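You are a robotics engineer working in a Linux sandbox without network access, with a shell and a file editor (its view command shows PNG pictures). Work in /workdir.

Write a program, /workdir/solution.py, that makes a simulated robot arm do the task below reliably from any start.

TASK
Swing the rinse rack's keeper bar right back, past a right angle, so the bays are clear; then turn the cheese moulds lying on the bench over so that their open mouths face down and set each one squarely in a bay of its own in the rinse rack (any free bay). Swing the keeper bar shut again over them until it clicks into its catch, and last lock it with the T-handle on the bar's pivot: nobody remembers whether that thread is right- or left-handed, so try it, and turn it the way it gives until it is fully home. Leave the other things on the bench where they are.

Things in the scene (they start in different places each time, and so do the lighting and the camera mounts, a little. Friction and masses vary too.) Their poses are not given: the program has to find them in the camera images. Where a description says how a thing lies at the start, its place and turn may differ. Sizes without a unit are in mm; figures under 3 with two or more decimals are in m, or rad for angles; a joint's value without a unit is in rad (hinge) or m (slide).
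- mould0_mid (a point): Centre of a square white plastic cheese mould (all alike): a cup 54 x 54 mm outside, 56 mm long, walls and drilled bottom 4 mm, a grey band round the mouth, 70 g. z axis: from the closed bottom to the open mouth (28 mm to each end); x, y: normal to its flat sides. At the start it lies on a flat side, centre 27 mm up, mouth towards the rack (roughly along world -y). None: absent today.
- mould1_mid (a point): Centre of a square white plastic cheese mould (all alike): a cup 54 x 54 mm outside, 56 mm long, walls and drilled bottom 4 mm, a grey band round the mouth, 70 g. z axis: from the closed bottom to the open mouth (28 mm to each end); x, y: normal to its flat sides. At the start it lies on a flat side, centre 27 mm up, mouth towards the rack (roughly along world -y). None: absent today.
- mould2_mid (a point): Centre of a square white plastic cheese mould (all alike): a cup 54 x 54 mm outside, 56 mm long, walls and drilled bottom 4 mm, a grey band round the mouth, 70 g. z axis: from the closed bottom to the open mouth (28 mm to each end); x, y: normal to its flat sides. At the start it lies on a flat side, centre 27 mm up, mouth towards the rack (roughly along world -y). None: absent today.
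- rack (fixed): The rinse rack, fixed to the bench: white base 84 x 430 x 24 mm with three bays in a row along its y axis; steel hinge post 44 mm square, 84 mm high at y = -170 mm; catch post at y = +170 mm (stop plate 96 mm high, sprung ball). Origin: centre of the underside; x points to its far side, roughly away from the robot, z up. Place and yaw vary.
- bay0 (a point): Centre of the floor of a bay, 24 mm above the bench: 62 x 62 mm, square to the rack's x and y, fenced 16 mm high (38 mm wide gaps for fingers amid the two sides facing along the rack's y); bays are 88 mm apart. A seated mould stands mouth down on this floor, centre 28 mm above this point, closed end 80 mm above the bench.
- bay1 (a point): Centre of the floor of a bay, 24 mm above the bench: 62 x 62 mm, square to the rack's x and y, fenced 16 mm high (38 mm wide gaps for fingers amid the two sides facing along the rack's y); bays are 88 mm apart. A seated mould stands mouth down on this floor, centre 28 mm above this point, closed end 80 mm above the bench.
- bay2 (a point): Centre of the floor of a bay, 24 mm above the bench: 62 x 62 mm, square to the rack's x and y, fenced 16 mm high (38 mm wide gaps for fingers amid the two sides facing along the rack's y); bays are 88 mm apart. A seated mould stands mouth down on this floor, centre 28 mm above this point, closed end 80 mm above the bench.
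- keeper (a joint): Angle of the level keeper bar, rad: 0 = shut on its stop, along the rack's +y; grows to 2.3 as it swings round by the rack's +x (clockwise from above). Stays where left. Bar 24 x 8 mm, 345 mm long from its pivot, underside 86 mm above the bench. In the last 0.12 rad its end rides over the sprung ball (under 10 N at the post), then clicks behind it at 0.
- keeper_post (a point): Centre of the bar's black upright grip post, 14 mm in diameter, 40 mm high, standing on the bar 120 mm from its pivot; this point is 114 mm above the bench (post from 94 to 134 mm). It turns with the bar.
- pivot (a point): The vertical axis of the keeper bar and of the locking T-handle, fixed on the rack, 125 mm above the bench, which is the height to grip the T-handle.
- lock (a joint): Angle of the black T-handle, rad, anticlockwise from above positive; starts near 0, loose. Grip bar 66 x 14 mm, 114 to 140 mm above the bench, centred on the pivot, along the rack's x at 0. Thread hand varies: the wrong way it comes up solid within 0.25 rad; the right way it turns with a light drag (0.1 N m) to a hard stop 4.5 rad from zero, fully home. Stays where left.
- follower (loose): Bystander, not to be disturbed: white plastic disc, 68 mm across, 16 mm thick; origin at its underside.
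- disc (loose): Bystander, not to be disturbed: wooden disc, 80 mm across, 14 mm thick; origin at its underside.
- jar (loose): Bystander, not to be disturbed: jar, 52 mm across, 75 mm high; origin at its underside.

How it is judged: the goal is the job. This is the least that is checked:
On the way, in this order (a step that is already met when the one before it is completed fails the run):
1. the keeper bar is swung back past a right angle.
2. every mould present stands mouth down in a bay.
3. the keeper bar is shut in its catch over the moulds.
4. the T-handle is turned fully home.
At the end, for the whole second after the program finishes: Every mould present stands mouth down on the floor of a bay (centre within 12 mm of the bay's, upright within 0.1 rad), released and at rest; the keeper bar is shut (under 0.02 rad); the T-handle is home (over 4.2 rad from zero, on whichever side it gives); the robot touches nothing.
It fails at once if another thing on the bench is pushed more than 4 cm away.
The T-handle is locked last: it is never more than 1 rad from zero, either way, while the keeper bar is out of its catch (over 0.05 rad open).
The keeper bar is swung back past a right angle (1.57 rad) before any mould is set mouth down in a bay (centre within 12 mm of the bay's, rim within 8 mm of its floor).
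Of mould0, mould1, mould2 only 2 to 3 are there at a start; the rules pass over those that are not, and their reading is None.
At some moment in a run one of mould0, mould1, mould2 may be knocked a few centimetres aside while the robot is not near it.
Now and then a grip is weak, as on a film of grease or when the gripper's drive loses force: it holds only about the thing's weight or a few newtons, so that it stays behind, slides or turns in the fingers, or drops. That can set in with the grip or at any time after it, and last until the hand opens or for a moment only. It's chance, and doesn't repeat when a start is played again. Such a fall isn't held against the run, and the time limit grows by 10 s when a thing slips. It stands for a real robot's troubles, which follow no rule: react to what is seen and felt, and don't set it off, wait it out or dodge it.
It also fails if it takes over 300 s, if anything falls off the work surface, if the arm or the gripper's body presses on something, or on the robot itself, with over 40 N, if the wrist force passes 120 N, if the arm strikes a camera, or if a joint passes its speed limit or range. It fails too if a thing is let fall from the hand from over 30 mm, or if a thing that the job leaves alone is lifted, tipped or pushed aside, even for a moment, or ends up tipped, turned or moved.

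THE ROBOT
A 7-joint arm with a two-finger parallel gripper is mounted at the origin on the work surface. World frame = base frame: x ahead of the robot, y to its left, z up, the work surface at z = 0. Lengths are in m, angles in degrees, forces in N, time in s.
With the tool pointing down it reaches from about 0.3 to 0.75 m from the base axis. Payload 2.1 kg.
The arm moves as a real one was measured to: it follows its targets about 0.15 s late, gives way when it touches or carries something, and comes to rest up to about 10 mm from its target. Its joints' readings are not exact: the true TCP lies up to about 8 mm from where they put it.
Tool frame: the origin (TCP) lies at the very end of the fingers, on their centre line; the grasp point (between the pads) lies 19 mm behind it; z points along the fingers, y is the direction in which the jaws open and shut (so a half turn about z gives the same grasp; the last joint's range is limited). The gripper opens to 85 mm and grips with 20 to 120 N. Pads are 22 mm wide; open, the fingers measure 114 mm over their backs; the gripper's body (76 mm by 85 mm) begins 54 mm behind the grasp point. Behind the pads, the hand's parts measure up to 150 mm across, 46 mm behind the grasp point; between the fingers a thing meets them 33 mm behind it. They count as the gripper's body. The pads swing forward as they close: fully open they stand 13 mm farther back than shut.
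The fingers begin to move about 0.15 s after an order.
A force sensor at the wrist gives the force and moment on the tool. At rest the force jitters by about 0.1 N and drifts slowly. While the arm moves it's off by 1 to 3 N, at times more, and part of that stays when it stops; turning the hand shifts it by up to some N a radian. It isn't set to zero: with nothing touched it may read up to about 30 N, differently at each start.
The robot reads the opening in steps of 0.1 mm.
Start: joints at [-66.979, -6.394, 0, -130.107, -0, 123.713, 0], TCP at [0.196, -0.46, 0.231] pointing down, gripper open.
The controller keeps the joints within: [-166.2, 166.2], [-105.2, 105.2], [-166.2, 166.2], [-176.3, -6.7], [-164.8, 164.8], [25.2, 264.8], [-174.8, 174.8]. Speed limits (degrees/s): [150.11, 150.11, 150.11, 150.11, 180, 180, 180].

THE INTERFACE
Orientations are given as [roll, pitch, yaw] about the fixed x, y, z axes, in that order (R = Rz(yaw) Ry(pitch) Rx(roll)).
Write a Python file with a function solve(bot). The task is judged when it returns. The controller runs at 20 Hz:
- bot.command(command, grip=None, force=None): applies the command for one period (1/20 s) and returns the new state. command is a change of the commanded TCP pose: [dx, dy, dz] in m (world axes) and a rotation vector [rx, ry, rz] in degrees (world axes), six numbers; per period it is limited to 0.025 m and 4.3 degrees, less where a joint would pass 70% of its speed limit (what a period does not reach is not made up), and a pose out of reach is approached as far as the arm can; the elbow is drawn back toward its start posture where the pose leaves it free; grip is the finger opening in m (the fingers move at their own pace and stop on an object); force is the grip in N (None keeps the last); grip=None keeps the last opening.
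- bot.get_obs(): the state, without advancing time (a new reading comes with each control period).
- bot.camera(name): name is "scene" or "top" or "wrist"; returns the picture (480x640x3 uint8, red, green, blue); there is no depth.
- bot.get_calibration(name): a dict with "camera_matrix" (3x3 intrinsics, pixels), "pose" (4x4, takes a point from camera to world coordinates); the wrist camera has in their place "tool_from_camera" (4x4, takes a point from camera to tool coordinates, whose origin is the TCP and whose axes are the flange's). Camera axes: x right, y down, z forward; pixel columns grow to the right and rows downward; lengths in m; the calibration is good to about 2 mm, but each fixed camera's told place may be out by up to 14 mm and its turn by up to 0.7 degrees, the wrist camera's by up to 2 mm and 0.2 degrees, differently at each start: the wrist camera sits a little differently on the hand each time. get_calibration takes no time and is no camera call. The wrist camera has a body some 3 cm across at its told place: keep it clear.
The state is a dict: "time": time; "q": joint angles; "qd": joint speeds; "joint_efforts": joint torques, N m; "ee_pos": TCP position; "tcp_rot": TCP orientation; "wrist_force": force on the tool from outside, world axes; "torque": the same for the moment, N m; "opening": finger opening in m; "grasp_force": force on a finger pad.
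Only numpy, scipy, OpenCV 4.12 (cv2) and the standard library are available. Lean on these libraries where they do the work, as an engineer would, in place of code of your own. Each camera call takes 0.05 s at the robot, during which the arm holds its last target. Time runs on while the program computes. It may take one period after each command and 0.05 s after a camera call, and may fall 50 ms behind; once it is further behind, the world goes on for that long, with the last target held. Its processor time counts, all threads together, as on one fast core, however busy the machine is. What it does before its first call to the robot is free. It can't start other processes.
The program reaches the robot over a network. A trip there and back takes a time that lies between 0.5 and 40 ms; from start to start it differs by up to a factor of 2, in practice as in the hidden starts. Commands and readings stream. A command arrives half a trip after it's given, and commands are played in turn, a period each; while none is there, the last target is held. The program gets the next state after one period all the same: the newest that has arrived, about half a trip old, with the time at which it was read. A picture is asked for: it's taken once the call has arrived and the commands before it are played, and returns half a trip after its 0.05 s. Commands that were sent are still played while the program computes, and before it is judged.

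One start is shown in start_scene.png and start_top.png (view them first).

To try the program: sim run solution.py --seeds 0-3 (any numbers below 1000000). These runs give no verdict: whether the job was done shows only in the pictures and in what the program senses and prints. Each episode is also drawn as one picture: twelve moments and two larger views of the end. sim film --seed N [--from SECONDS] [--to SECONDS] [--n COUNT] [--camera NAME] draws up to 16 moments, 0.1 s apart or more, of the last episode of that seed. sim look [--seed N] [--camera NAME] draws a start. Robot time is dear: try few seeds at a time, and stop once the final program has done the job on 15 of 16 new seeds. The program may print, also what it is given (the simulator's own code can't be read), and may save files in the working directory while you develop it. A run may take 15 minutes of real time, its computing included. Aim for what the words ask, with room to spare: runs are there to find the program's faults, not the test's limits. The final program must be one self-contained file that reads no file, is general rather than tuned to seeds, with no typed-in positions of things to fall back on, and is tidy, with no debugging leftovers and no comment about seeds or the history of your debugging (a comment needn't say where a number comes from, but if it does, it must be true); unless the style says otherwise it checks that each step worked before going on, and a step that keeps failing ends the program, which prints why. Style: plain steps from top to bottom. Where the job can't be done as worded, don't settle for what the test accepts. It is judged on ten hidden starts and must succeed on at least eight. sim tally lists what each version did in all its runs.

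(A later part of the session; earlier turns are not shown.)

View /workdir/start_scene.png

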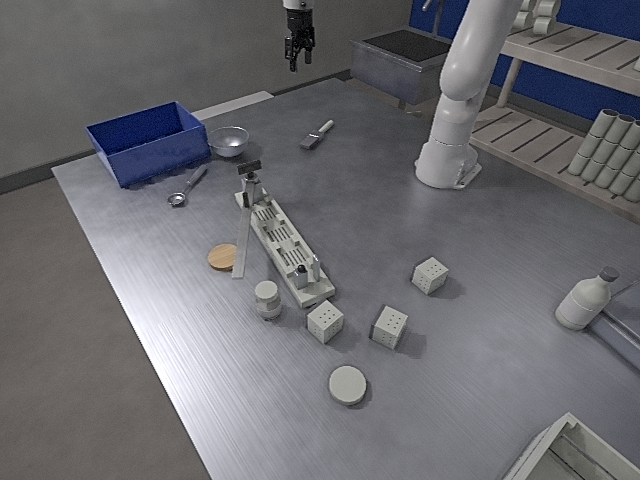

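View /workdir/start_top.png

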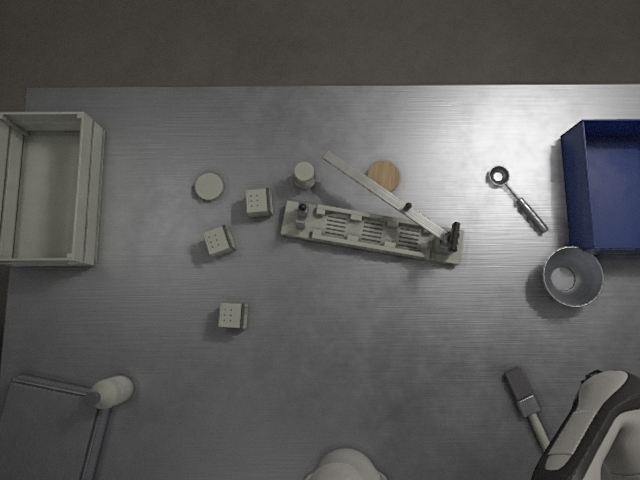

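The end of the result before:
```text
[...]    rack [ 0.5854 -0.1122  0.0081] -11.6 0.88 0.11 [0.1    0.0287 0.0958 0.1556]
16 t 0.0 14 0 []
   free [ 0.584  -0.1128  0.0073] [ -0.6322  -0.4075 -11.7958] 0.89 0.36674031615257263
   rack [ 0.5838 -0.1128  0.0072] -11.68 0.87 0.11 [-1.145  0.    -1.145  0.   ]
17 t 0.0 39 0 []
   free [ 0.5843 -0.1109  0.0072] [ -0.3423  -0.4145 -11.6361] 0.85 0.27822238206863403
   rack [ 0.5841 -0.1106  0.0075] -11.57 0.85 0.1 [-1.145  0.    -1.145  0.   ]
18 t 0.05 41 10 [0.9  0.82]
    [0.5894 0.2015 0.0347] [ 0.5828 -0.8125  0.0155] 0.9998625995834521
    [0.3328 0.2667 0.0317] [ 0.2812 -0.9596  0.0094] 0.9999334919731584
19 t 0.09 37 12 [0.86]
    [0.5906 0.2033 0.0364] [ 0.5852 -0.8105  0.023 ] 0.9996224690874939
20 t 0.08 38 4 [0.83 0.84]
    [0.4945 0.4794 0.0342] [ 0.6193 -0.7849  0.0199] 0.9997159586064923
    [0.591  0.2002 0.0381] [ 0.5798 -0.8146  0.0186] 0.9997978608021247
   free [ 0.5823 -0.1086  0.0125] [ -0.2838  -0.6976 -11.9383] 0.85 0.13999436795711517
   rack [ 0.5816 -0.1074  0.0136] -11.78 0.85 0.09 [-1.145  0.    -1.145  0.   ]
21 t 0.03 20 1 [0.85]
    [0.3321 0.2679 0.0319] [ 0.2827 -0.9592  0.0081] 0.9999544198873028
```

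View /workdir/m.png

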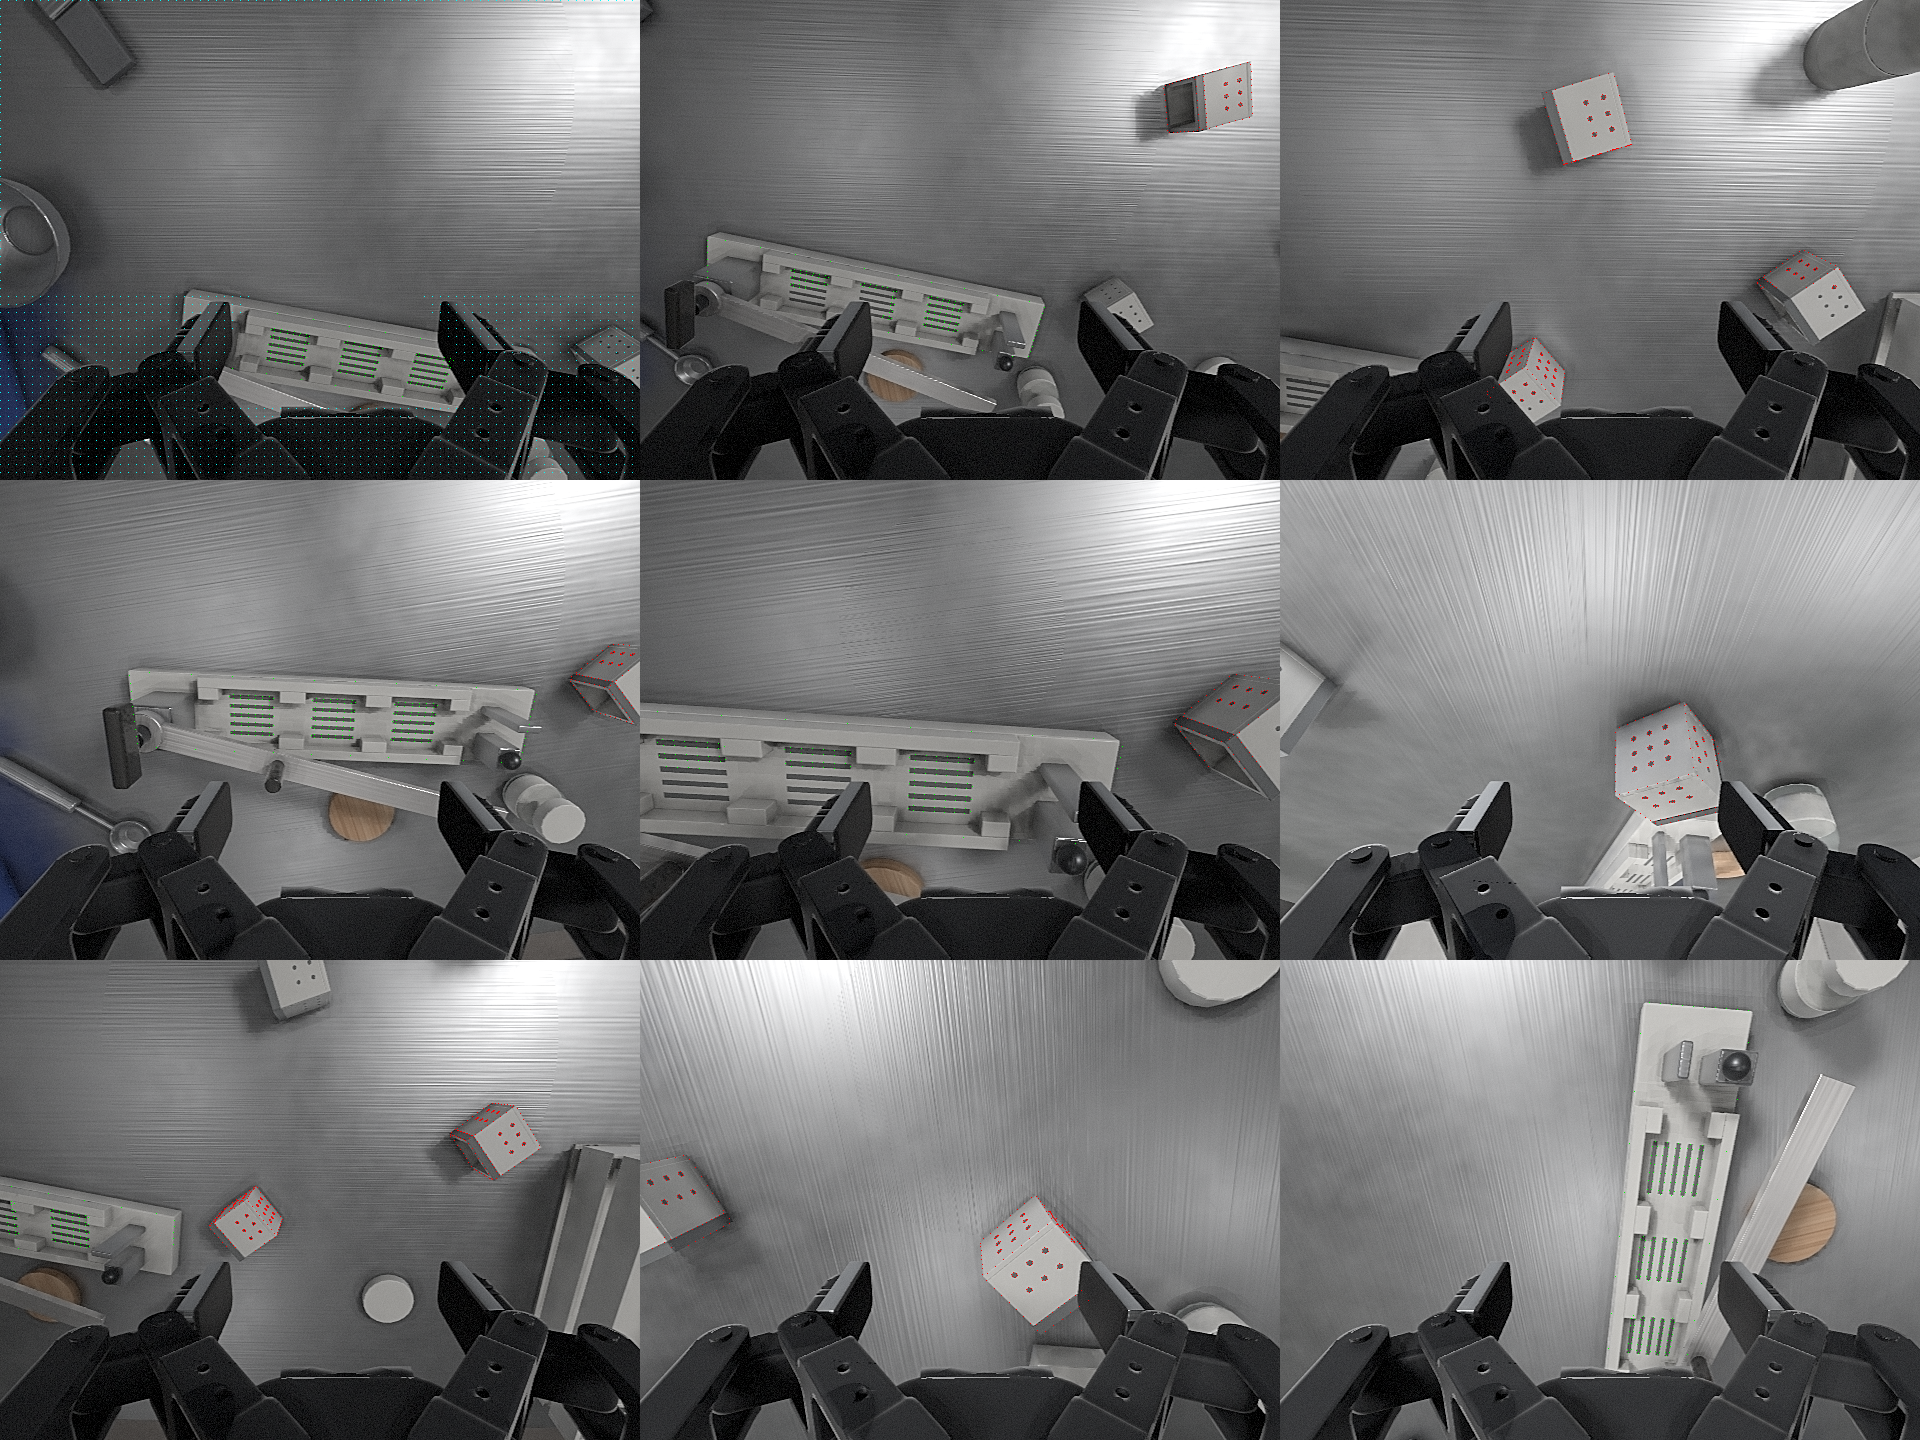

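```bash
cd /workdir; python3 - <<'E'
s=open('parts/2_vision.py').read()
a=s.index("def find_moulds");b=s.index("def find_rack")
s=s[:a]+'''def find_moulds(view, expected=()):
    """Frames of the moulds in a wrist picture, however they lie or are held."""
    moulds, outlines = [], []

    def keep_best(guesses, least_score):
        fits = [fit_edges(view, guess, MOULD_EDGES, FREE, (5, 3)) for guess in guesses]
        if fits:
            T, score = fit_edges(view, max(fits, key=lambda fit: fit[1])[0], MOULD_EDGES, FREE, (3, 2, 2))
            if score > least_score and all(distance(T, other) > 0.045 for other in moulds):
                moulds.append(T)
                outlines.append(cv2.convexHull(np.float32(view.project(apply(T, MOULD_POINTS)))))

    for pixels in find_hole_grids(find_dots(view))[:40]:
        if all(cv2.pointPolygonTest(outline, tuple(pixels.mean(0)), False) < 0 for outline in outlines):
            keep_best(mould_guesses(view, pixels), 0.68)
    for T in expected:
        keep_best([T], 0.72)
    return moulds


'''+s[b:]
a=s.index("def refine_rack");b=s.index("def darkest_turn")
s=s[:a]+'''def refine_rack(view, guess, doubt, freedoms):
    """The rack's frame in a wrist picture. The slots repeat, so the fit starts from several places."""
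    starts = grid(np.arange(-doubt, doubt + 1e-6, 0.004), np.arange(-doubt, doubt + 1e-6, 0.008), (0,))
    fits = [fit_edges(view, guess @ frame(start), RACK_EDGES, LEVEL, (6, 3)) for start in starts]
    rack, score = fit_edges(view, max(fits, key=lambda fit: fit[1])[0], RACK_EDGES, freedoms, (3, 2, 2))
    if score < 0.55:
        raise Failure("the wrist camera does not find the rack")
    return rack


'''+s[b:]
s=s.replace("MOULD_EDGES = np","MOULD_POINTS = grid(*[np.linspace(-1, 1, 4)] * 3) * MOULD_HALF\nMOULD_EDGES = np")
open('parts/2_vision.py','w').write(s)
E
cat > parts/3_arm.py <<'E'
# ---------------------------------------------------------------- the arm

LINKS = [frame(X * a, X * twist * DEG) @ frame(Z * d) for a, d, twist in zip(
    (0, 0, 0, 0.0825, -0.0825, 0, 0.088), (0.333, 0, 0.316, 0, 0.384, 0, 0.2804), (0, -90, 90, 90, -90, 90, 90))]
# Joint ranges to plan in: short of the stops, of a straight elbow and of a straight wrist.
JOINT_LOW = np.array([-150, -90, -1, -170, -150, 40, -169]) * DEG
JOINT_HIGH = np.array([150, 90, 1, -45, 150, 172, 169]) * DEG


def reachable(pose):
    """Whether the arm can take this hand pose with its elbow up."""
    target, bearing = tool_frame(pose), np.arctan2(pose[1], pose[0])
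    q = np.array([bearing, 0.2, 0, -2.2, 0, 2.4, bearing - pose[5]])
    for _ in range(25):
        joints = np.array(list(itertools.accumulate((L @ frame(rotvec=Z * a) for L, a in zip(LINKS, q)), np.matmul)))
        error = difference(target, joints[-1])
        if np.linalg.norm(error) < 1e-3:
            return bool(np.all((q > JOINT_LOW) & (q < JOINT_HIGH)))
        axes = joints[:, :3, 2] * (np.arange(7) != 2)[:, None]
        step = np.linalg.pinv(np.c_[np.cross(axes, joints[-1, :3, 3] - joints[:, :3, 3]), axes].T) @ error
        q += step * min(1, 0.4 / abs(step).max())
    return False


class Arm:
    """Moves the hand through poses, trimming out the offset at which the arm comes to rest."""

    def __init__(self, bot):
        self.bot = bot
        self.read(bot.get_obs())
        self.goal = hand_pose(self.tool)
        self.sent = self.tool
        self.trim = np.zeros(6)
        self.recent = deque([self.tool] * 4, maxlen=4)      # the arm runs this many periods late
        self.grip, self.grip_force = 0.085, 40

    def read(self, state):
        self.state = state
        self.tool = frame(state["ee_pos"], Rotation.from_euler("xyz", state["tcp_rot"], degrees=True).as_rotvec())
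        self.force, self.torque = np.array(state["wrist_force"]), np.array(state["torque"])
        self.opening = state["opening"]

    def tick(self, pose, trimming=False):
        self.goal = pose
        target = tool_frame(pose)
        pace = difference(target, self.recent[0])
        if trimming and np.linalg.norm(pace[:3]) < 0.014 and np.linalg.norm(pace[3:]) < 2 * DEG:
            self.trim += 0.18 * difference(self.recent[0], self.tool)
        self.recent.append(target)
        step = difference(displaced(target, self.trim), self.sent)
        step /= max(1, np.linalg.norm(step[:3]) / 0.024, np.linalg.norm(step[3:]) / (4.2 * DEG))
        self.sent = displaced(self.sent, step)
        self.read(self.bot.command(np.r_[step[:3], step[3:] / DEG], self.grip, self.grip_force))

    def follow(self, path, seconds, stop, trimming=True):
        """Run along path(0..1). Returns False if stop() ended the move, leaving the arm relaxed."""
        n = max(int(seconds * 20), 1) + 6
        pace = np.minimum(np.minimum(np.arange(1, n + 1), np.arange(n, 0, -1)), 7)
        for s in np.r_[np.cumsum(pace) / pace.sum(), 1, 1, 1]:
            self.tick(path(s), trimming)
            if stop():
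                self.relax()
                return False
        return True

    def move(self, pose, speed=0.3, turn=60 * DEG, force=20, stop=lambda: False, trimming=True):
        """Straight move that ends early, returning False, on a push of `force` or on stop()."""
        start, change, rest = self.goal, pose - self.goal, self.force
        seconds = max(np.linalg.norm(change[:3]) / speed, np.linalg.norm(change[3:] * (1.4, 1.4, 1)) / turn)
        return self.follow(lambda s: start + s * change, seconds,
                           lambda: np.linalg.norm(self.force - rest) > force or stop(), trimming)

    def go(self, pose, speed=0.3):
        """A move through free space."""
        if np.abs(pose - self.goal).max() > 1e-4 and not self.move(pose, speed, force=25):
            raise Failure("the hand ran into something")

    def relax(self):
        """Stop pushing: aim at where the hand is."""
        pose = hand_pose(self.tool)
        pose[5] = self.goal[5] + wrap(pose[5] - self.goal[5])
        self.recent.extend([self.tool] * 4)
        for _ in range(4):
            self.tick(pose)

    def settle(self, tolerance):
        """Trim until the hand is within tolerance of its goal."""
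        good, rest = 0, self.force
        for _ in range(40):
            error = difference(tool_frame(self.goal), self.tool)
            good = good + 1 if np.linalg.norm(error[:3]) < tolerance and np.linalg.norm(error[3:]) < 12 * tolerance else 0
            if good == 3 or np.linalg.norm(self.force - rest) > 10:
                break
            self.tick(self.goal, trimming=True)

    def fingers(self, opening, force=40):
        """Open or close the fingers and wait until they have stopped."""
        self.grip, self.grip_force = opening, force
        for i in range(40):
            before = self.opening
            self.tick(self.goal)
            if i >= 6 and abs(self.opening - before) < 0.0002:
                break

    def look(self):
        """A wrist picture, taken once the hand is still."""
        for _ in range(20):
            before = self.tool
            self.tick(self.goal)
            change = difference(self.tool, before)
            if np.linalg.norm(change[:3]) < 0.00025 and np.linalg.norm(change[3:]) < 0.06 * DEG:
                break
        picture = self.bot.camera("wrist")
        self.read(self.bot.get_obs())
        calibration = self.bot.get_calibration("wrist")
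        return View(picture, np.array(calibration["camera_matrix"]), self.tool @ calibration["tool_from_camera"],
                    self.tool, self.opening)


E
cat > parts/4_plan.py <<'E'
# ---------------------------------------------------------------- room to move

MAX_LEAN = 57 * DEG          # at which the hand and its camera still clear the bench
SURVEYED_Y = 0.54            # the hand does not lean out beyond this, where the bench is unknown


def hand_points(opening):
    """Points on the outside of the fingers, the gripper's body, the wrist and the camera."""
    back, tip = opening / 2 + 0.0145, -pad_setback(opening)
    outline = np.array([(opening / 2, tip), (back, tip), (back, tip - 0.033), (back + 0.018, tip - 0.048), (0.073, -0.11)])
    side = np.vstack([np.linspace(a, b, 6) for a, b in zip(outline, outline[1:])])
    fingers = [(x, sign * y, z) for x in (-0.013, 0, 0.013) for sign in (-1, 1) for y, z in side]
    a = np.arange(16) * np.pi / 8
    body = [(r * np.cos(t), max(r, 0.043) * np.sin(t), z) for t in a
            for r, z in ((0.038, -0.073), (0.038, -0.1), (0.04, -0.13), (0.045, -0.17), (0.05, -0.21), (0.055, -0.26))]
    return np.vstack([fingers, body, grid(*[(-0.016, 0.016)] * 3) + (-0.069, 0, -0.143)])


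def gap(points, solids):
    """Least distance from points to solids: (frame, half sizes, rounding of the upright edges)."""
    least = np.inf
    for T, half, rounding in solids:
        out = abs((points - T[:3, 3]) @ T[:3, :3]) - half + (rounding, rounding, 0)
        side = np.hypot(*np.maximum(out[:, :2], 0).T) + np.minimum(out[:, :2].max(1), 0) - rounding
        top = out[:, 2]
        least = min(least, np.min(np.hypot(np.maximum(side, 0), np.maximum(top, 0)) + np.minimum(np.maximum(side, top), 0)))
    return least


def block(T, x, y, half_x, half_y, height, rounding=0.0):
    return T @ frame((x, y, 0)), np.array([half_x, half_y, height]), rounding


class Scene:
    """What is known of the bench."""

    def __init__(self):
        self.rack = None
        self.keeper = 0.0
        self.bays = []
        self.moulds = []         # not counting the one in the hand
        self.bystanders = []

    @property
    def bench(self):
        return self.rack[2, 3]

    @property
    def pivot(self):
        """Frame of the pivot at bench height; the nearest bay gives it best, once measured."""
        if self.bays:
            return self.bays[0] @ frame((0, PIVOT_Y - BAY_Y[0], -BAY_FLOOR))
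        return self.rack @ frame(Y * PIVOT_Y)

    def solids(self):
        bar = self.pivot @ frame(rotvec=-Z * self.keeper)
        return [block(self.rack, 0, 0, 0.042, 0.215, BAY_FLOOR),
                block(self.rack, 0, 0, 0.041, 0.141, BAY_FLOOR + FENCE),
                block(self.rack, 0.008, -PIVOT_Y, 0.03, 0.013, 0.097),              # catch
                block(self.pivot, 0, 0, 0.024, 0.024, 0.105),                       # hinge post
                block(self.pivot, 0, 0, 0.034, 0.012, 0.14),                        # T-handle
                block(bar, 0, 0.172, 0.012, 0.174, 0.094),
                block(bar, 0, POST_RADIUS, 0.008, 0.008, 0.134),
                *self.bystanders, *((mould, MOULD_HALF, 0.0) for mould in self.moulds)]

    def room(self, poses, points):
        """Least clearance of points in the tool frame over these poses, with flat things anywhere on the bench."""
        points = np.vstack([apply(tool_frame(pose), points) for pose in poses])
        return min(gap(points, self.solids()), points[:, 2].min() - self.bench - 0.016)

    def update(self, view):
        """Take over the moulds that a picture shows, and return them."""
        seen = [levelled(T) if abs(T[2, :3]).max() > np.cos(5 * DEG) else T for T in find_moulds(view, self.moulds)]
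        for mould in seen:
            self.forget(mould)
        self.moulds += seen
        return seen

    def forget(self, mould):
        known = nearest(self.moulds, mould, 0.06)
        self.moulds = [other for other in self.moulds if other is not known]

    def seated(self, mould):
        offsets = [apply(inv(bay), mould[:3, 3]) - Z * MOULD_HALF[2] for bay in self.bays]
        return mould[2, 2] < -np.cos(5 * DEG) and any(np.all(abs(offset) < 0.008) for offset in offsets)

    def free_bay(self):
        """An empty bay; the one beside the T-handle is used last."""
        return next((bay for bay in self.bays[::-1] if nearest(self.moulds, bay @ frame(Z * MOULD_HALF[2]), 0.066) is None), None)


def nearest(frames, T, within):
    return min((other for other in frames if distance(other, T) < within), key=lambda other: distance(other, T), default=None)


def plan_grasp(scene, mould, may_lean):
    """The hand pose and opening that get a mould to its bay in the fewest grasps, with room to spare.

    The angle from the fingers to the mouth decides what can follow: at 0 the mould goes into a
    bay, up to MAX_LEAN it can be stood mouth down, and otherwise it can be laid on its side.
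    """
    x, y, mouth = mould[:3, :3].T
    ways = [(jaw, Rotation.from_rotvec(jaw * sign * angle).apply(mouth), grasps_left)
            for jaw in (x, -x, y, -y) for sign in (1, -1)
            for angle, grasps_left in ((0, 0), (MAX_LEAN / 2, 1), (MAX_LEAN, 1), (np.pi / 2, 2),
                                       (np.pi / 2 + MAX_LEAN / 2, 2), (np.pi / 2 + MAX_LEAN, 2))]
    ways += [(jaw, along, 2.3) for jaw in (mouth, -mouth) for along in (x, -x, y, -y)]
    options = []
    for (jaw, along, grasps_left), opening in itertools.product(ways, (0.078, 0.067)):
        lean = np.arccos(np.clip(-along[2], -1, 1))
        if lean > 40 * DEG:
            continue
        T = frame(mould[:3, 3])
        T[:3, :3] = np.c_[np.cross(jaw, along), jaw, along]
        pose, points = hand_pose(T), hand_points(opening)
        room = scene.room([pose], points)
        low = apply(T, points)
        leans_out = abs(low[low[:, 2] < 0.14, 1]).max() > SURVEYED_Y
        cost = (grasps_left + 0.3 * lean + 0.1 * abs(pose[5] - np.pi / 2) + 400 * max(0.007 - room, 0) - 20 * opening
                + 2 * (lean > 20 * DEG and (leans_out or not may_lean)))
        if room > -0.002:
            options.append((cost, pose, opening))
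    for _, pose, opening in sorted(options, key=lambda option: option[0]):
        if reachable(pose) and reachable(at_height(pose, pose[2] + 0.08)):
            return pose, opening
    return None


def plan_set_down(scene, held, now):
    """A hand pose that stands the held mould flat in the open, ready for its next grasp."""
    mouth = held[:3, 2]
    if abs(mouth[1]) > 0.7:                                     # held by its two ends
        pitch = wrap(np.arctan2(held[0, 0], held[2, 0]), np.pi / 2)
    else:
        angle = np.arctan2(mouth[0], mouth[2])
        pitch = angle - np.sign(angle) * np.pi / 2 * np.ceil(max(abs(angle) - MAX_LEAN - 6 * DEG, 0) / (np.pi / 2))
    hand = hand_points(0.078)
    options = []
    for radius, bearing, yaw in itertools.product((0.36, 0.4, 0.44, 0.48), np.arange(0, 51, 5) * DEG, np.arange(-120, 151, 15) * DEG):
        pose = np.array([radius * np.cos(bearing), radius * np.sin(bearing), 0, 0, pitch, yaw])
        mould = tool_frame(pose) @ held
        pose[2] = scene.bench - apply(mould, MOULD_POINTS)[:, 2].min()
        mould[2, 3] += pose[2]
        if abs(mould[2, 2]) < 0.7 and mould[1, 2] > -0.85 and mould[1, 2] < 0.85:
            continue                                            # on its side, it must lie across the arm's reach
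        way = np.linalg.norm(pose[:2] - now[:2]) + np.linalg.norm(pose[:2] - scene.rack[:2, 3])
        cost = way + 0.1 * abs(yaw - now[5]) + 0.1 * abs(yaw - np.pi / 2) + 0.15 * (radius < 0.38) + 0.3 * mould[1, 2]
        options.append((cost, pose, mould))
    options.sort(key=lambda option: option[0])
    solids = scene.solids()
    for elbow_room in (0.055, 0.03):
        for _, pose, mould in options:
            if (gap(apply(mould, MOULD_POINTS), solids) > elbow_room and gap(apply(tool_frame(pose), hand), solids) > 0.02
                    and reachable(pose) and reachable(at_height(pose, 0.12))):
                return pose
    raise Failure("there is no free place on the bench to turn a mould over")


def travel(arm, scene, pose, held=None):
    """Go up, across and down to a pose, no higher than needed. Returns False if a held mould is lost."""
    points = hand_points(arm.grip if held is None else arm.opening)
    if held is not None:
        points = np.vstack([points, apply(held, MOULD_POINTS)])
    start = arm.goal
    for z in np.arange(0.11 if held is None else 0.07, 0.26, 0.02) + scene.bench:
        over = at_height(start, max(z, start[2])), at_height(pose, max(z, pose[2]))
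        if scene.room(np.linspace(*over, 20), points) > 0.014:
            break
    for stage in (*over, pose):
        arm.go(stage)
        if held is not None and arm.opening < 0.045:
            return False
    return True


E
cat > parts/5_steps.py <<'E'
# ---------------------------------------------------------------- the keeper bar

def say(arm, text):
    print(f"{arm.state['time']:6.1f} s  {text}")


def rack_viewpoint(rack):
    return upright(apply(rack, (0.1, -0.06, 0.22)), heading(rack))


def measure_keeper(view, rack):
    """The keeper's angle: roughly by its black post, then exactly by the bar's edges."""
    pivot = rack @ frame(Y * PIVOT_Y)
    angle, contrast = darkest_turn(view, pivot, POST_BODY, -np.arange(-0.06, 2.36, 0.01), 0.14)
    if contrast < 0.1:
        raise Failure("the wrist camera does not find the keeper's grip post")
    bar, _ = fit_edges(view, pivot @ frame(rotvec=Z * angle), BAR_EDGES, TURN, (8, 4, 2))
    print("   keeper", -angle, contrast, wrap(heading(rack) - heading(bar)), _)  #DBG
    return wrap(heading(rack) - heading(bar))


def locate_rack(arm, scene):
    calibration = arm.bot.get_calibration("top")
    guess = find_rack(View(arm.bot.camera("top"), np.array(calibration["camera_matrix"]), np.array(calibration["pose"])))
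    arm.go(rack_viewpoint(guess))
    view = arm.look()
    scene.rack = refine_rack(view, guess, 0.032, LEVEL)
    scene.keeper = measure_keeper(view, scene.rack)
    say(arm, f"rack at {scene.rack[:3, 3].round(3)}, keeper at {scene.keeper:.2f} rad")


def swing_keeper(arm, scene, goal):
    """Take the bar by its post, swing it to `goal`, and see where it stays. Zero means into the catch."""
    def on_post(angle):
        return upright(apply(scene.pivot @ frame(rotvec=-Z * angle), (0, POST_RADIUS, 0.104)),
                       heading(scene.pivot) + np.pi / 2 - angle)

    def swing(start, end, rate, force):
        return arm.follow(lambda s: on_post(start + s * (end - start)), abs(end - start) / rate,
                          lambda: np.linalg.norm(arm.force - rest) > force, trimming=False)

    arm.grip = 0.05
    travel(arm, scene, at_height(on_post(scene.keeper), scene.bench + 0.148))
    arm.settle(0.002)
    if arm.move(on_post(scene.keeper), speed=0.06, force=10):
        rest = arm.force
        arm.fingers(0, force=30)
        if arm.opening > 0.008:
            near = max(goal, min(0.2, scene.keeper))
            if swing(scene.keeper, near, 0.8, 30) and goal == 0:
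                swing(near, -0.3, 0.2, 20)                      # over the ball and up against the stop
            arm.relax()
        arm.fingers(0.05)
    arm.go(at_height(arm.goal, scene.bench + 0.16))
    arm.grip = 0.085
    arm.go(rack_viewpoint(scene.rack))
    scene.keeper = measure_keeper(arm.look(), scene.rack)
    say(arm, f"keeper at {scene.keeper:.3f} rad")


def open_keeper(arm, scene):
    for _ in range(TRIES):
        swing_keeper(arm, scene, KEEPER_OPEN)
        if scene.keeper > KEEPER_OPEN - 0.2:
            return
    raise Failure("the keeper bar does not swing back")


def shut_keeper(arm, scene):
    for _ in range(TRIES):
        swing_keeper(arm, scene, 0)
        if scene.keeper < 0.02:
            return
    raise Failure("the keeper bar does not click into its catch")


# ---------------------------------------------------------------- the moulds

SWEEP = ((0.7, 0.12), (0.62, 0.3), (0.48, 0.36), (0.34, 0.36), (0.38, 0.1), (0.53, 0.03))
WIDE_SWEEP = ((0.4, -0.25), (0.58, -0.25), (0.7, -0.08), (0.72, 0.2), (0.55, 0.45), (0.38, 0.5), (0.26, 0.28), (0.48, 0.2), (0.42, -0.05))


def survey(arm, scene, stops):
    """Sweep the wrist camera over the bench, noting the moulds. Returns the pictures."""
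    arm.grip = 0.085
    views = []
    arm.go(at_height(arm.goal, max(arm.goal[2], 0.2)))
    for x, y in stops:
        arm.go(upright((x, y, 0.27), 0))
        views.append(arm.look())
        scene.update(views[-1])
    return views


def locate_bystanders(scene, views):
    """The jar and the bottle, by their lids: the two things tall enough to be in the hand's way."""
    for height, lid, radius in ((0.075, 0.022, 0.03), (0.185, 0.015, 0.04)):
        centre, score = find_round_top(views, scene.bench + height, lid)
        print("   round", centre, score)  #DBG
        if score > 0.25:
            scene.bystanders.append(block(frame(Z * scene.bench), *centre[:2], radius, radius, height + 0.004, radius))


def locate_bays(arm, scene):
    """Measure each bay from the pose in which it will be loaded, so that the arm's errors cancel."""
    arm.grip = 0.066
    bays = []
    for y in BAY_Y[::-1]:
        pose = upright(apply(scene.rack, (0, y, 0.085)), heading(scene.rack) + np.pi / 2)
        if bays:
            arm.go(pose)
        else:
            travel(arm, scene, pose)
        arm.settle(0.003)
        bays.append(levelled(refine_rack(arm.look(), scene.rack, 0.008, FREE) @ frame((0, y, BAY_FLOOR))))
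        print("   bay", apply(inv(scene.rack), bays[-1][:3, 3]), (heading(bays[-1]) - heading(scene.rack)) / DEG)  #DBG
    scene.bays = bays[::-1]


def inspect(arm, scene, mould, yaw):
    """Look at a mould from straight above. Returns its frame, or None if it is not there."""
    arm.grip = 0.085
    travel(arm, scene, upright(mould[:3, 3] + Z * 0.11, yaw))
    scene.forget(mould)
    scene.moulds.append(mould)
    found = nearest(scene.update(arm.look()), mould, 0.07)
    if found is None:
        scene.forget(mould)
    return found


def in_hand(arm, held):
    """Frame of the gripped mould in the tool frame, or None if it is gone."""
    if arm.opening < 0.045:
        return None
    view = arm.look()
    mould = nearest(find_moulds(view, [arm.tool @ held]), arm.tool, 0.045)
    if mould is None:
        print("   not seen in hand")  #DBG
        return held
    quarter_turns = [inv(arm.tool) @ mould @ frame(rotvec=Z * k * np.pi / 2) for k in range(4)]
    return max(quarter_turns, key=lambda T: np.sum(T[:3, :3] * held[:3, :3]))


def slipped(held, before, shift, turn):
    change = difference(held, before)
    print("   in hand", (change[:3] * 1000).round(1), (change[3:] / DEG).round(1))  #DBG
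    return np.linalg.norm(change[:3]) > shift or np.linalg.norm(change[3:]) > turn


def lower(arm, depth):
    """Lower the hand until it meets something. Returns whether it did."""
    rest = arm.force[2]
    return not arm.move(at_height(arm.goal, arm.goal[2] - depth), speed=0.03, force=14, stop=lambda: arm.force[2] - rest > 6)


def let_go(arm, scene, held, opening):
    """Open the fingers, note where the mould should now be, and lift the hand off it."""
    scene.moulds.append(arm.tool @ held)
    arm.fingers(opening)
    arm.go(at_height(arm.goal, arm.goal[2] + 0.06), speed=0.15)


def pick(arm, scene, mould, may_lean):
    """Grasp a mould and lift it a little. Returns its frame in the tool frame, or None."""
    pose = None
    for _ in range(3):
        scene.forget(mould)
        plan = plan_grasp(scene, mould, may_lean)
        scene.moulds.append(mould)
        if plan is None:
            raise Failure("a mould lies where the hand cannot get hold of it")
        if pose is not None and np.all(abs(plan[0] - pose) < np.r_[[0.015] * 3, [0.2] * 3]):
            break
        pose, arm.grip = plan
        travel(arm, scene, at_height(pose, pose[2] + 0.07))
        mould = nearest(scene.update(arm.look()), mould, 0.04)
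        if mould is None:
            return None
    else:
        return None
    pose, arm.grip = plan
    print("   grasp", pose[:3].round(4), (pose[3:] / DEG).round(), arm.grip)  #DBG
    arm.go(at_height(pose, pose[2] + 0.04), speed=0.1)
    arm.settle(0.002)
    if not arm.move(pose, speed=0.06, force=8):
        say(arm, "the hand touched something on its way down")
        arm.go(at_height(arm.goal, pose[2] + 0.07), speed=0.1)
        return None
    arm.settle(0.002)
    planned = inv(arm.tool) @ mould
    arm.fingers(0, force=50)
    scene.forget(mould)
    arm.go(at_height(pose, pose[2] + 0.028), speed=0.1)
    held = in_hand(arm, planned)
    if held is not None and not slipped(held, planned, 0.012, 15 * DEG):
        return held
    say(arm, "the mould slipped as it was lifted")
    if held is not None:
        lower(arm, 0.03)
    arm.fingers(plan[1])
    arm.go(at_height(arm.goal, pose[2] + 0.07), speed=0.1)
    scene.moulds.append(mould)
    return None


def put_on_bench(arm, scene, held):
    """Stand the held mould on the bench, turned as far towards mouth down as the hand can. False if it is lost."""
    for _ in range(TRIES):
        pose = plan_set_down(scene, held, arm.goal)
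        print("   set down", pose[:3].round(4), (pose[3:] / DEG).round())  #DBG
        if not travel(arm, scene, at_height(pose, pose[2] + 0.018), held):
            return False
        arm.settle(0.003)
        before, held = held, in_hand(arm, held)
        if held is None:
            return False
        if not slipped(held, before, 0.008, 10 * DEG):
            break
        say(arm, "the mould moved in the fingers")
    lower(arm, 0.035)
    let_go(arm, scene, held, 0.08)
    return True


def bay_pose(bay, held):
    """The hand pose at which the held mould stands in the bay."""
    flipped = bay @ frame(Z * MOULD_HALF[2], X * np.pi)
    poses = [hand_pose(flipped @ frame(rotvec=Z * k * np.pi / 2) @ inv(held)) for k in range(4)]
    return min(poses, key=lambda pose: abs(pose[5] - heading(bay) - np.pi / 2))


def put_in_bay(arm, scene, held, bay):
    """Lower the held mould into a bay, or back onto the bench if it will not go in. False if it is lost."""
    above = FENCE + 0.007
    for nudge in ((0, 0), (0, 0), (0.003, 0.003), (-0.003, -0.003), (0.003, -0.003), (-0.003, 0.003)):
        target = bay @ frame((*nudge, 0))
        pose = bay_pose(target, held)
        if distance(arm.tool, tool_frame(pose)) > 0.04 and not travel(arm, scene, at_height(pose, pose[2] + above + 0.01), held):
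            return False
        held = in_hand(arm, held)
        if held is None:
            return False
        if held[2, 2] < np.cos(12 * DEG) or np.linalg.norm(held[:3, 3]) > 0.014:
            say(arm, "the mould moved in the fingers")
            break
        pose = bay_pose(target, held)
        arm.go(at_height(pose, pose[2] + above), speed=0.05)
        arm.settle(0.0008)
        lower(arm, above + 0.008)
        print("   insert", (difference(arm.tool, tool_frame(pose))[:3] * 1000).round(1), (pose[3:] / DEG).round(1))  #DBG
        if arm.tool[2, 3] - pose[2] < FENCE / 2:
            let_go(arm, scene, held, 0.067)
            return True
        say(arm, "the mould caught on the bay's fence")
        arm.go(at_height(arm.goal, pose[2] + above), speed=0.05)
    return put_on_bench(arm, scene, held)


def load_moulds(arm, scene):
    """Move moulds one grasp at a time until a look round finds all of them seated."""
    count, searches, misses = max(len(scene.moulds), 2), 0, 0
    for _ in range(24):
        count = min(max(count, len(scene.moulds)), len(scene.bays))
        loose = [mould for mould in scene.moulds if not scene.seated(mould)]
        if not loose:
            if len(scene.moulds) >= count and (count == len(scene.bays) or searches > 0):
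                return
            if searches == TRIES:
                raise Failure("a mould is missing and cannot be found")
            survey(arm, scene, WIDE_SWEEP if searches % 2 else SWEEP[::-1])
            searches += 1
            continue

        # Moulds astray on the rack come first, then the one nearest to the hand.
        mould = min(loose, key=lambda T: (T[2, 3] < scene.bench + 0.04, distance(T, arm.tool)))
        mould = inspect(arm, scene, mould, np.pi / 2)
        if mould is None or scene.seated(mould):
            continue
        held = pick(arm, scene, mould, may_lean=misses < 2)
        misses = misses + 1 if held is None else 0
        if misses > TRIES:
            raise Failure("a mould cannot be picked up")
        if held is None:
            continue

        bay = scene.free_bay() if held[2, 2] > np.cos(12 * DEG) else None
        if put_on_bench(arm, scene, held) if bay is None else put_in_bay(arm, scene, held, bay):
            mould = inspect(arm, scene, scene.moulds[-1], arm.goal[5])
            if mould is not None and scene.seated(mould):
                print("   offset", (apply(inv(nearest(scene.bays, mould, 0.05)), mould[:3, 3]) * 1000).round(1))  #DBG
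            say(arm, "mould seated" if mould is not None and scene.seated(mould) else "mould set down")
        else:
            say(arm, "the mould fell out of the hand")
            survey(arm, scene, SWEEP[::-1])
    raise Failure("the moulds do not end up in their bays")


# ---------------------------------------------------------------- the lock

def measure_handle(arm, scene, expected):
    """The T-handle's angle. It looks alike every half turn, so it is sought around `expected`."""
    angle, contrast = darkest_turn(arm.look(), scene.pivot, HANDLE_BODY, expected + np.arange(-1.2, 1.2, 0.02), 0.8)
    print("   handle", expected, angle, contrast)  #DBG
    if contrast < 0.08:
        raise Failure("the wrist camera does not find the T-handle")
    return angle


def turn_handle(arm, angle, goal, rate):
    """Turn the gripped handle from `angle` towards `goal`. Returns the angle reached and whether it came up solid."""
    start, rest, twist = hand_pose(arm.tool)[5], arm.torque[2], 0.0

    def resisted():
        nonlocal twist
        twist = (rest - arm.torque[2]) * np.sign(goal - angle)
        return twist > 0.7 or arm.opening > 0.022

    pose = arm.goal + np.r_[0, 0, 0, 0, 0, goal - angle]
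    yaw = arm.goal[5]
    arm.move(pose, turn=rate, force=30, stop=resisted, trimming=False)
    turned = arm.goal[5] - yaw
    print("   turn", angle, goal, turned, twist, arm.opening)  #DBG
    return angle + turned + wrap(hand_pose(arm.tool)[5] - start - turned), twist > 0.7


def lock(arm, scene):
    """Try the thread one way, then turn the handle home the way it gives, in strokes."""
    centre = apply(scene.pivot, Z * 0.115)
    bearing, yaw0 = np.arctan2(centre[1], centre[0]), heading(scene.pivot)
    clear = scene.bench + 0.155
    arm.grip = 0.06
    travel(arm, scene, at_height(upright(centre, yaw0), clear + 0.02))
    angle, way, way_known = measure_handle(arm, scene, 0), 1, False
    for _ in range(2 * TRIES):
        # Of the two grips half a turn apart, take the one nearest the middle of what is left to turn.
        left = way * min(LOCK_HOME - abs(angle), np.pi) if way_known else 0
        yaw = bearing - left / 2 + wrap(yaw0 + angle - bearing + left / 2, np.pi)
        arm.go(at_height(upright(centre, yaw), clear))
        arm.settle(0.002)
        home = False
        if arm.move(upright(centre, yaw), speed=0.06, force=10):
            arm.fingers(0, force=80)
            if not way_known:
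                angle, solid = turn_handle(arm, angle, 0.6 * way, 0.4)
                way_known = solid or abs(angle) > 0.45
                way = -way if solid else way
            for goal, rate in ((LOCK_HOME - 0.3, 1.2), (LOCK_HOME + 0.4, 0.35)):
                wrist_travel = 160 * DEG - way * (arm.goal[5] - bearing)
                stroke = min(goal - way * angle, wrist_travel)
                if way_known and not home and stroke > 0.1 and 0.008 < arm.opening < 0.022:
                    angle, home = turn_handle(arm, angle, angle + way * stroke, rate)
            arm.fingers(0.06 if arm.opening < 0.03 else 0.085)
        arm.go(at_height(arm.goal, clear + 0.02), speed=0.15)
        angle = measure_handle(arm, scene, angle)
        say(arm, f"T-handle at {angle:.2f} rad" + (", solid" if home else ""))
        if home and abs(angle) > LOCK_HOME - 0.2:
            return
    raise Failure("the T-handle does not turn home")


# ---------------------------------------------------------------- the job

def solve(bot):
    arm, scene = Arm(bot), Scene()
    try:
        locate_rack(arm, scene)
        open_keeper(arm, scene)
        locate_bystanders(scene, survey(arm, scene, SWEEP))
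        say(arm, f"{len(scene.moulds)} moulds found")
        locate_bays(arm, scene)
        load_moulds(arm, scene)
        shut_keeper(arm, scene)
        lock(arm, scene)
        say(arm, f"done: {len(scene.moulds)} moulds seated, keeper shut, T-handle home")
    except Failure as failure:
        say(arm, f"stopped: {failure}")
E
cat > parts/6_dbg.py <<'E'


_solve = solve
def solve(bot):
    import pickle, traceback
    np.set_printoptions(precision=4, suppress=True, linewidth=150)
    shots, log = [], []
    cal = {n: bot.get_calibration(n) for n in ('scene', 'top', 'wrist')}
    class P:
        def get_obs(s): return bot.get_obs()
        def get_calibration(s, n): return bot.get_calibration(n)
        def camera(s, n):
            im = bot.camera(n); shots.append((n, im, bot.get_obs())); return im
        def command(s, c, g=None, f=None):
            o = bot.command(c, g, f); log.append((np.array(c), g, o)); return o
    try:
        _solve(P())
    except Exception:
        print(traceback.format_exc())
    name = 'd/run_%d.pkl' % (abs(cal['top']['pose'][0][3]) * 1e7 % 10000)
    print(name)
    pickle.dump((cal, shots, log), open(name, 'wb'))
E
cat > build.sh <<'E'
cd /workdir
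cat parts/[1-6]*.py > dbg.py
cat parts/[1-5]*.py | grep -v '#DBG' > solution.py
E
sh build.sh; python3 - <<'E'
import time
from dbg import *
import kin
for r in (.32,.36,.4): print(kin.ik(np.array([r,0,.03]),0,90), reachable(np.array([r,0,.03,0,0,1.57])))
sc=Scene();sc.rack=frame((.44,-.03,0),Z*-.15);sc.keeper=2
m=frame((.4,.3,.027),X*np.pi/2)
t=time.time();p,o=plan_grasp(sc,m,True);print(p,o,time.time()-t)
h=inv(tool_frame(p))@m
t=time.time();q=plan_set_down(sc,h,p);print(q,(tool_frame(q)@h).round(3),time.time()-t)
import pickle
cal,shots,log=pickle.load(open('d/ex2_503.pkl','rb'))
E
```

```text
(array([   0.,   -7.,   -0., -170.,    0.,  164.,  -90.]), np.float64(0.0), array([0.232 , 0.    , 0.3104])) False
(array([   0.,   -1.,   -0., -163.,    0.,  162.,  -90.]), np.float64(0.0), array([0.272 , 0.    , 0.3104])) True
(array([   0.,    4.,    0., -156.,    0.,  160.,  -90.]), np.float64(0.0), array([0.312 , 0.    , 0.3104])) True
[0.4    0.3    0.027  0.     0.576  1.5708] 0.078 0.01421499252319336
[ 0.3677  0.3085  0.028   0.     -0.9948  1.5708] [[ 1.    -0.     0.     0.368]
 [-0.    -1.    -0.     0.309]
 [ 0.     0.    -1.     0.028]
 [ 0.     0.     0.     1.   ]] 0.03041529655456543
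```

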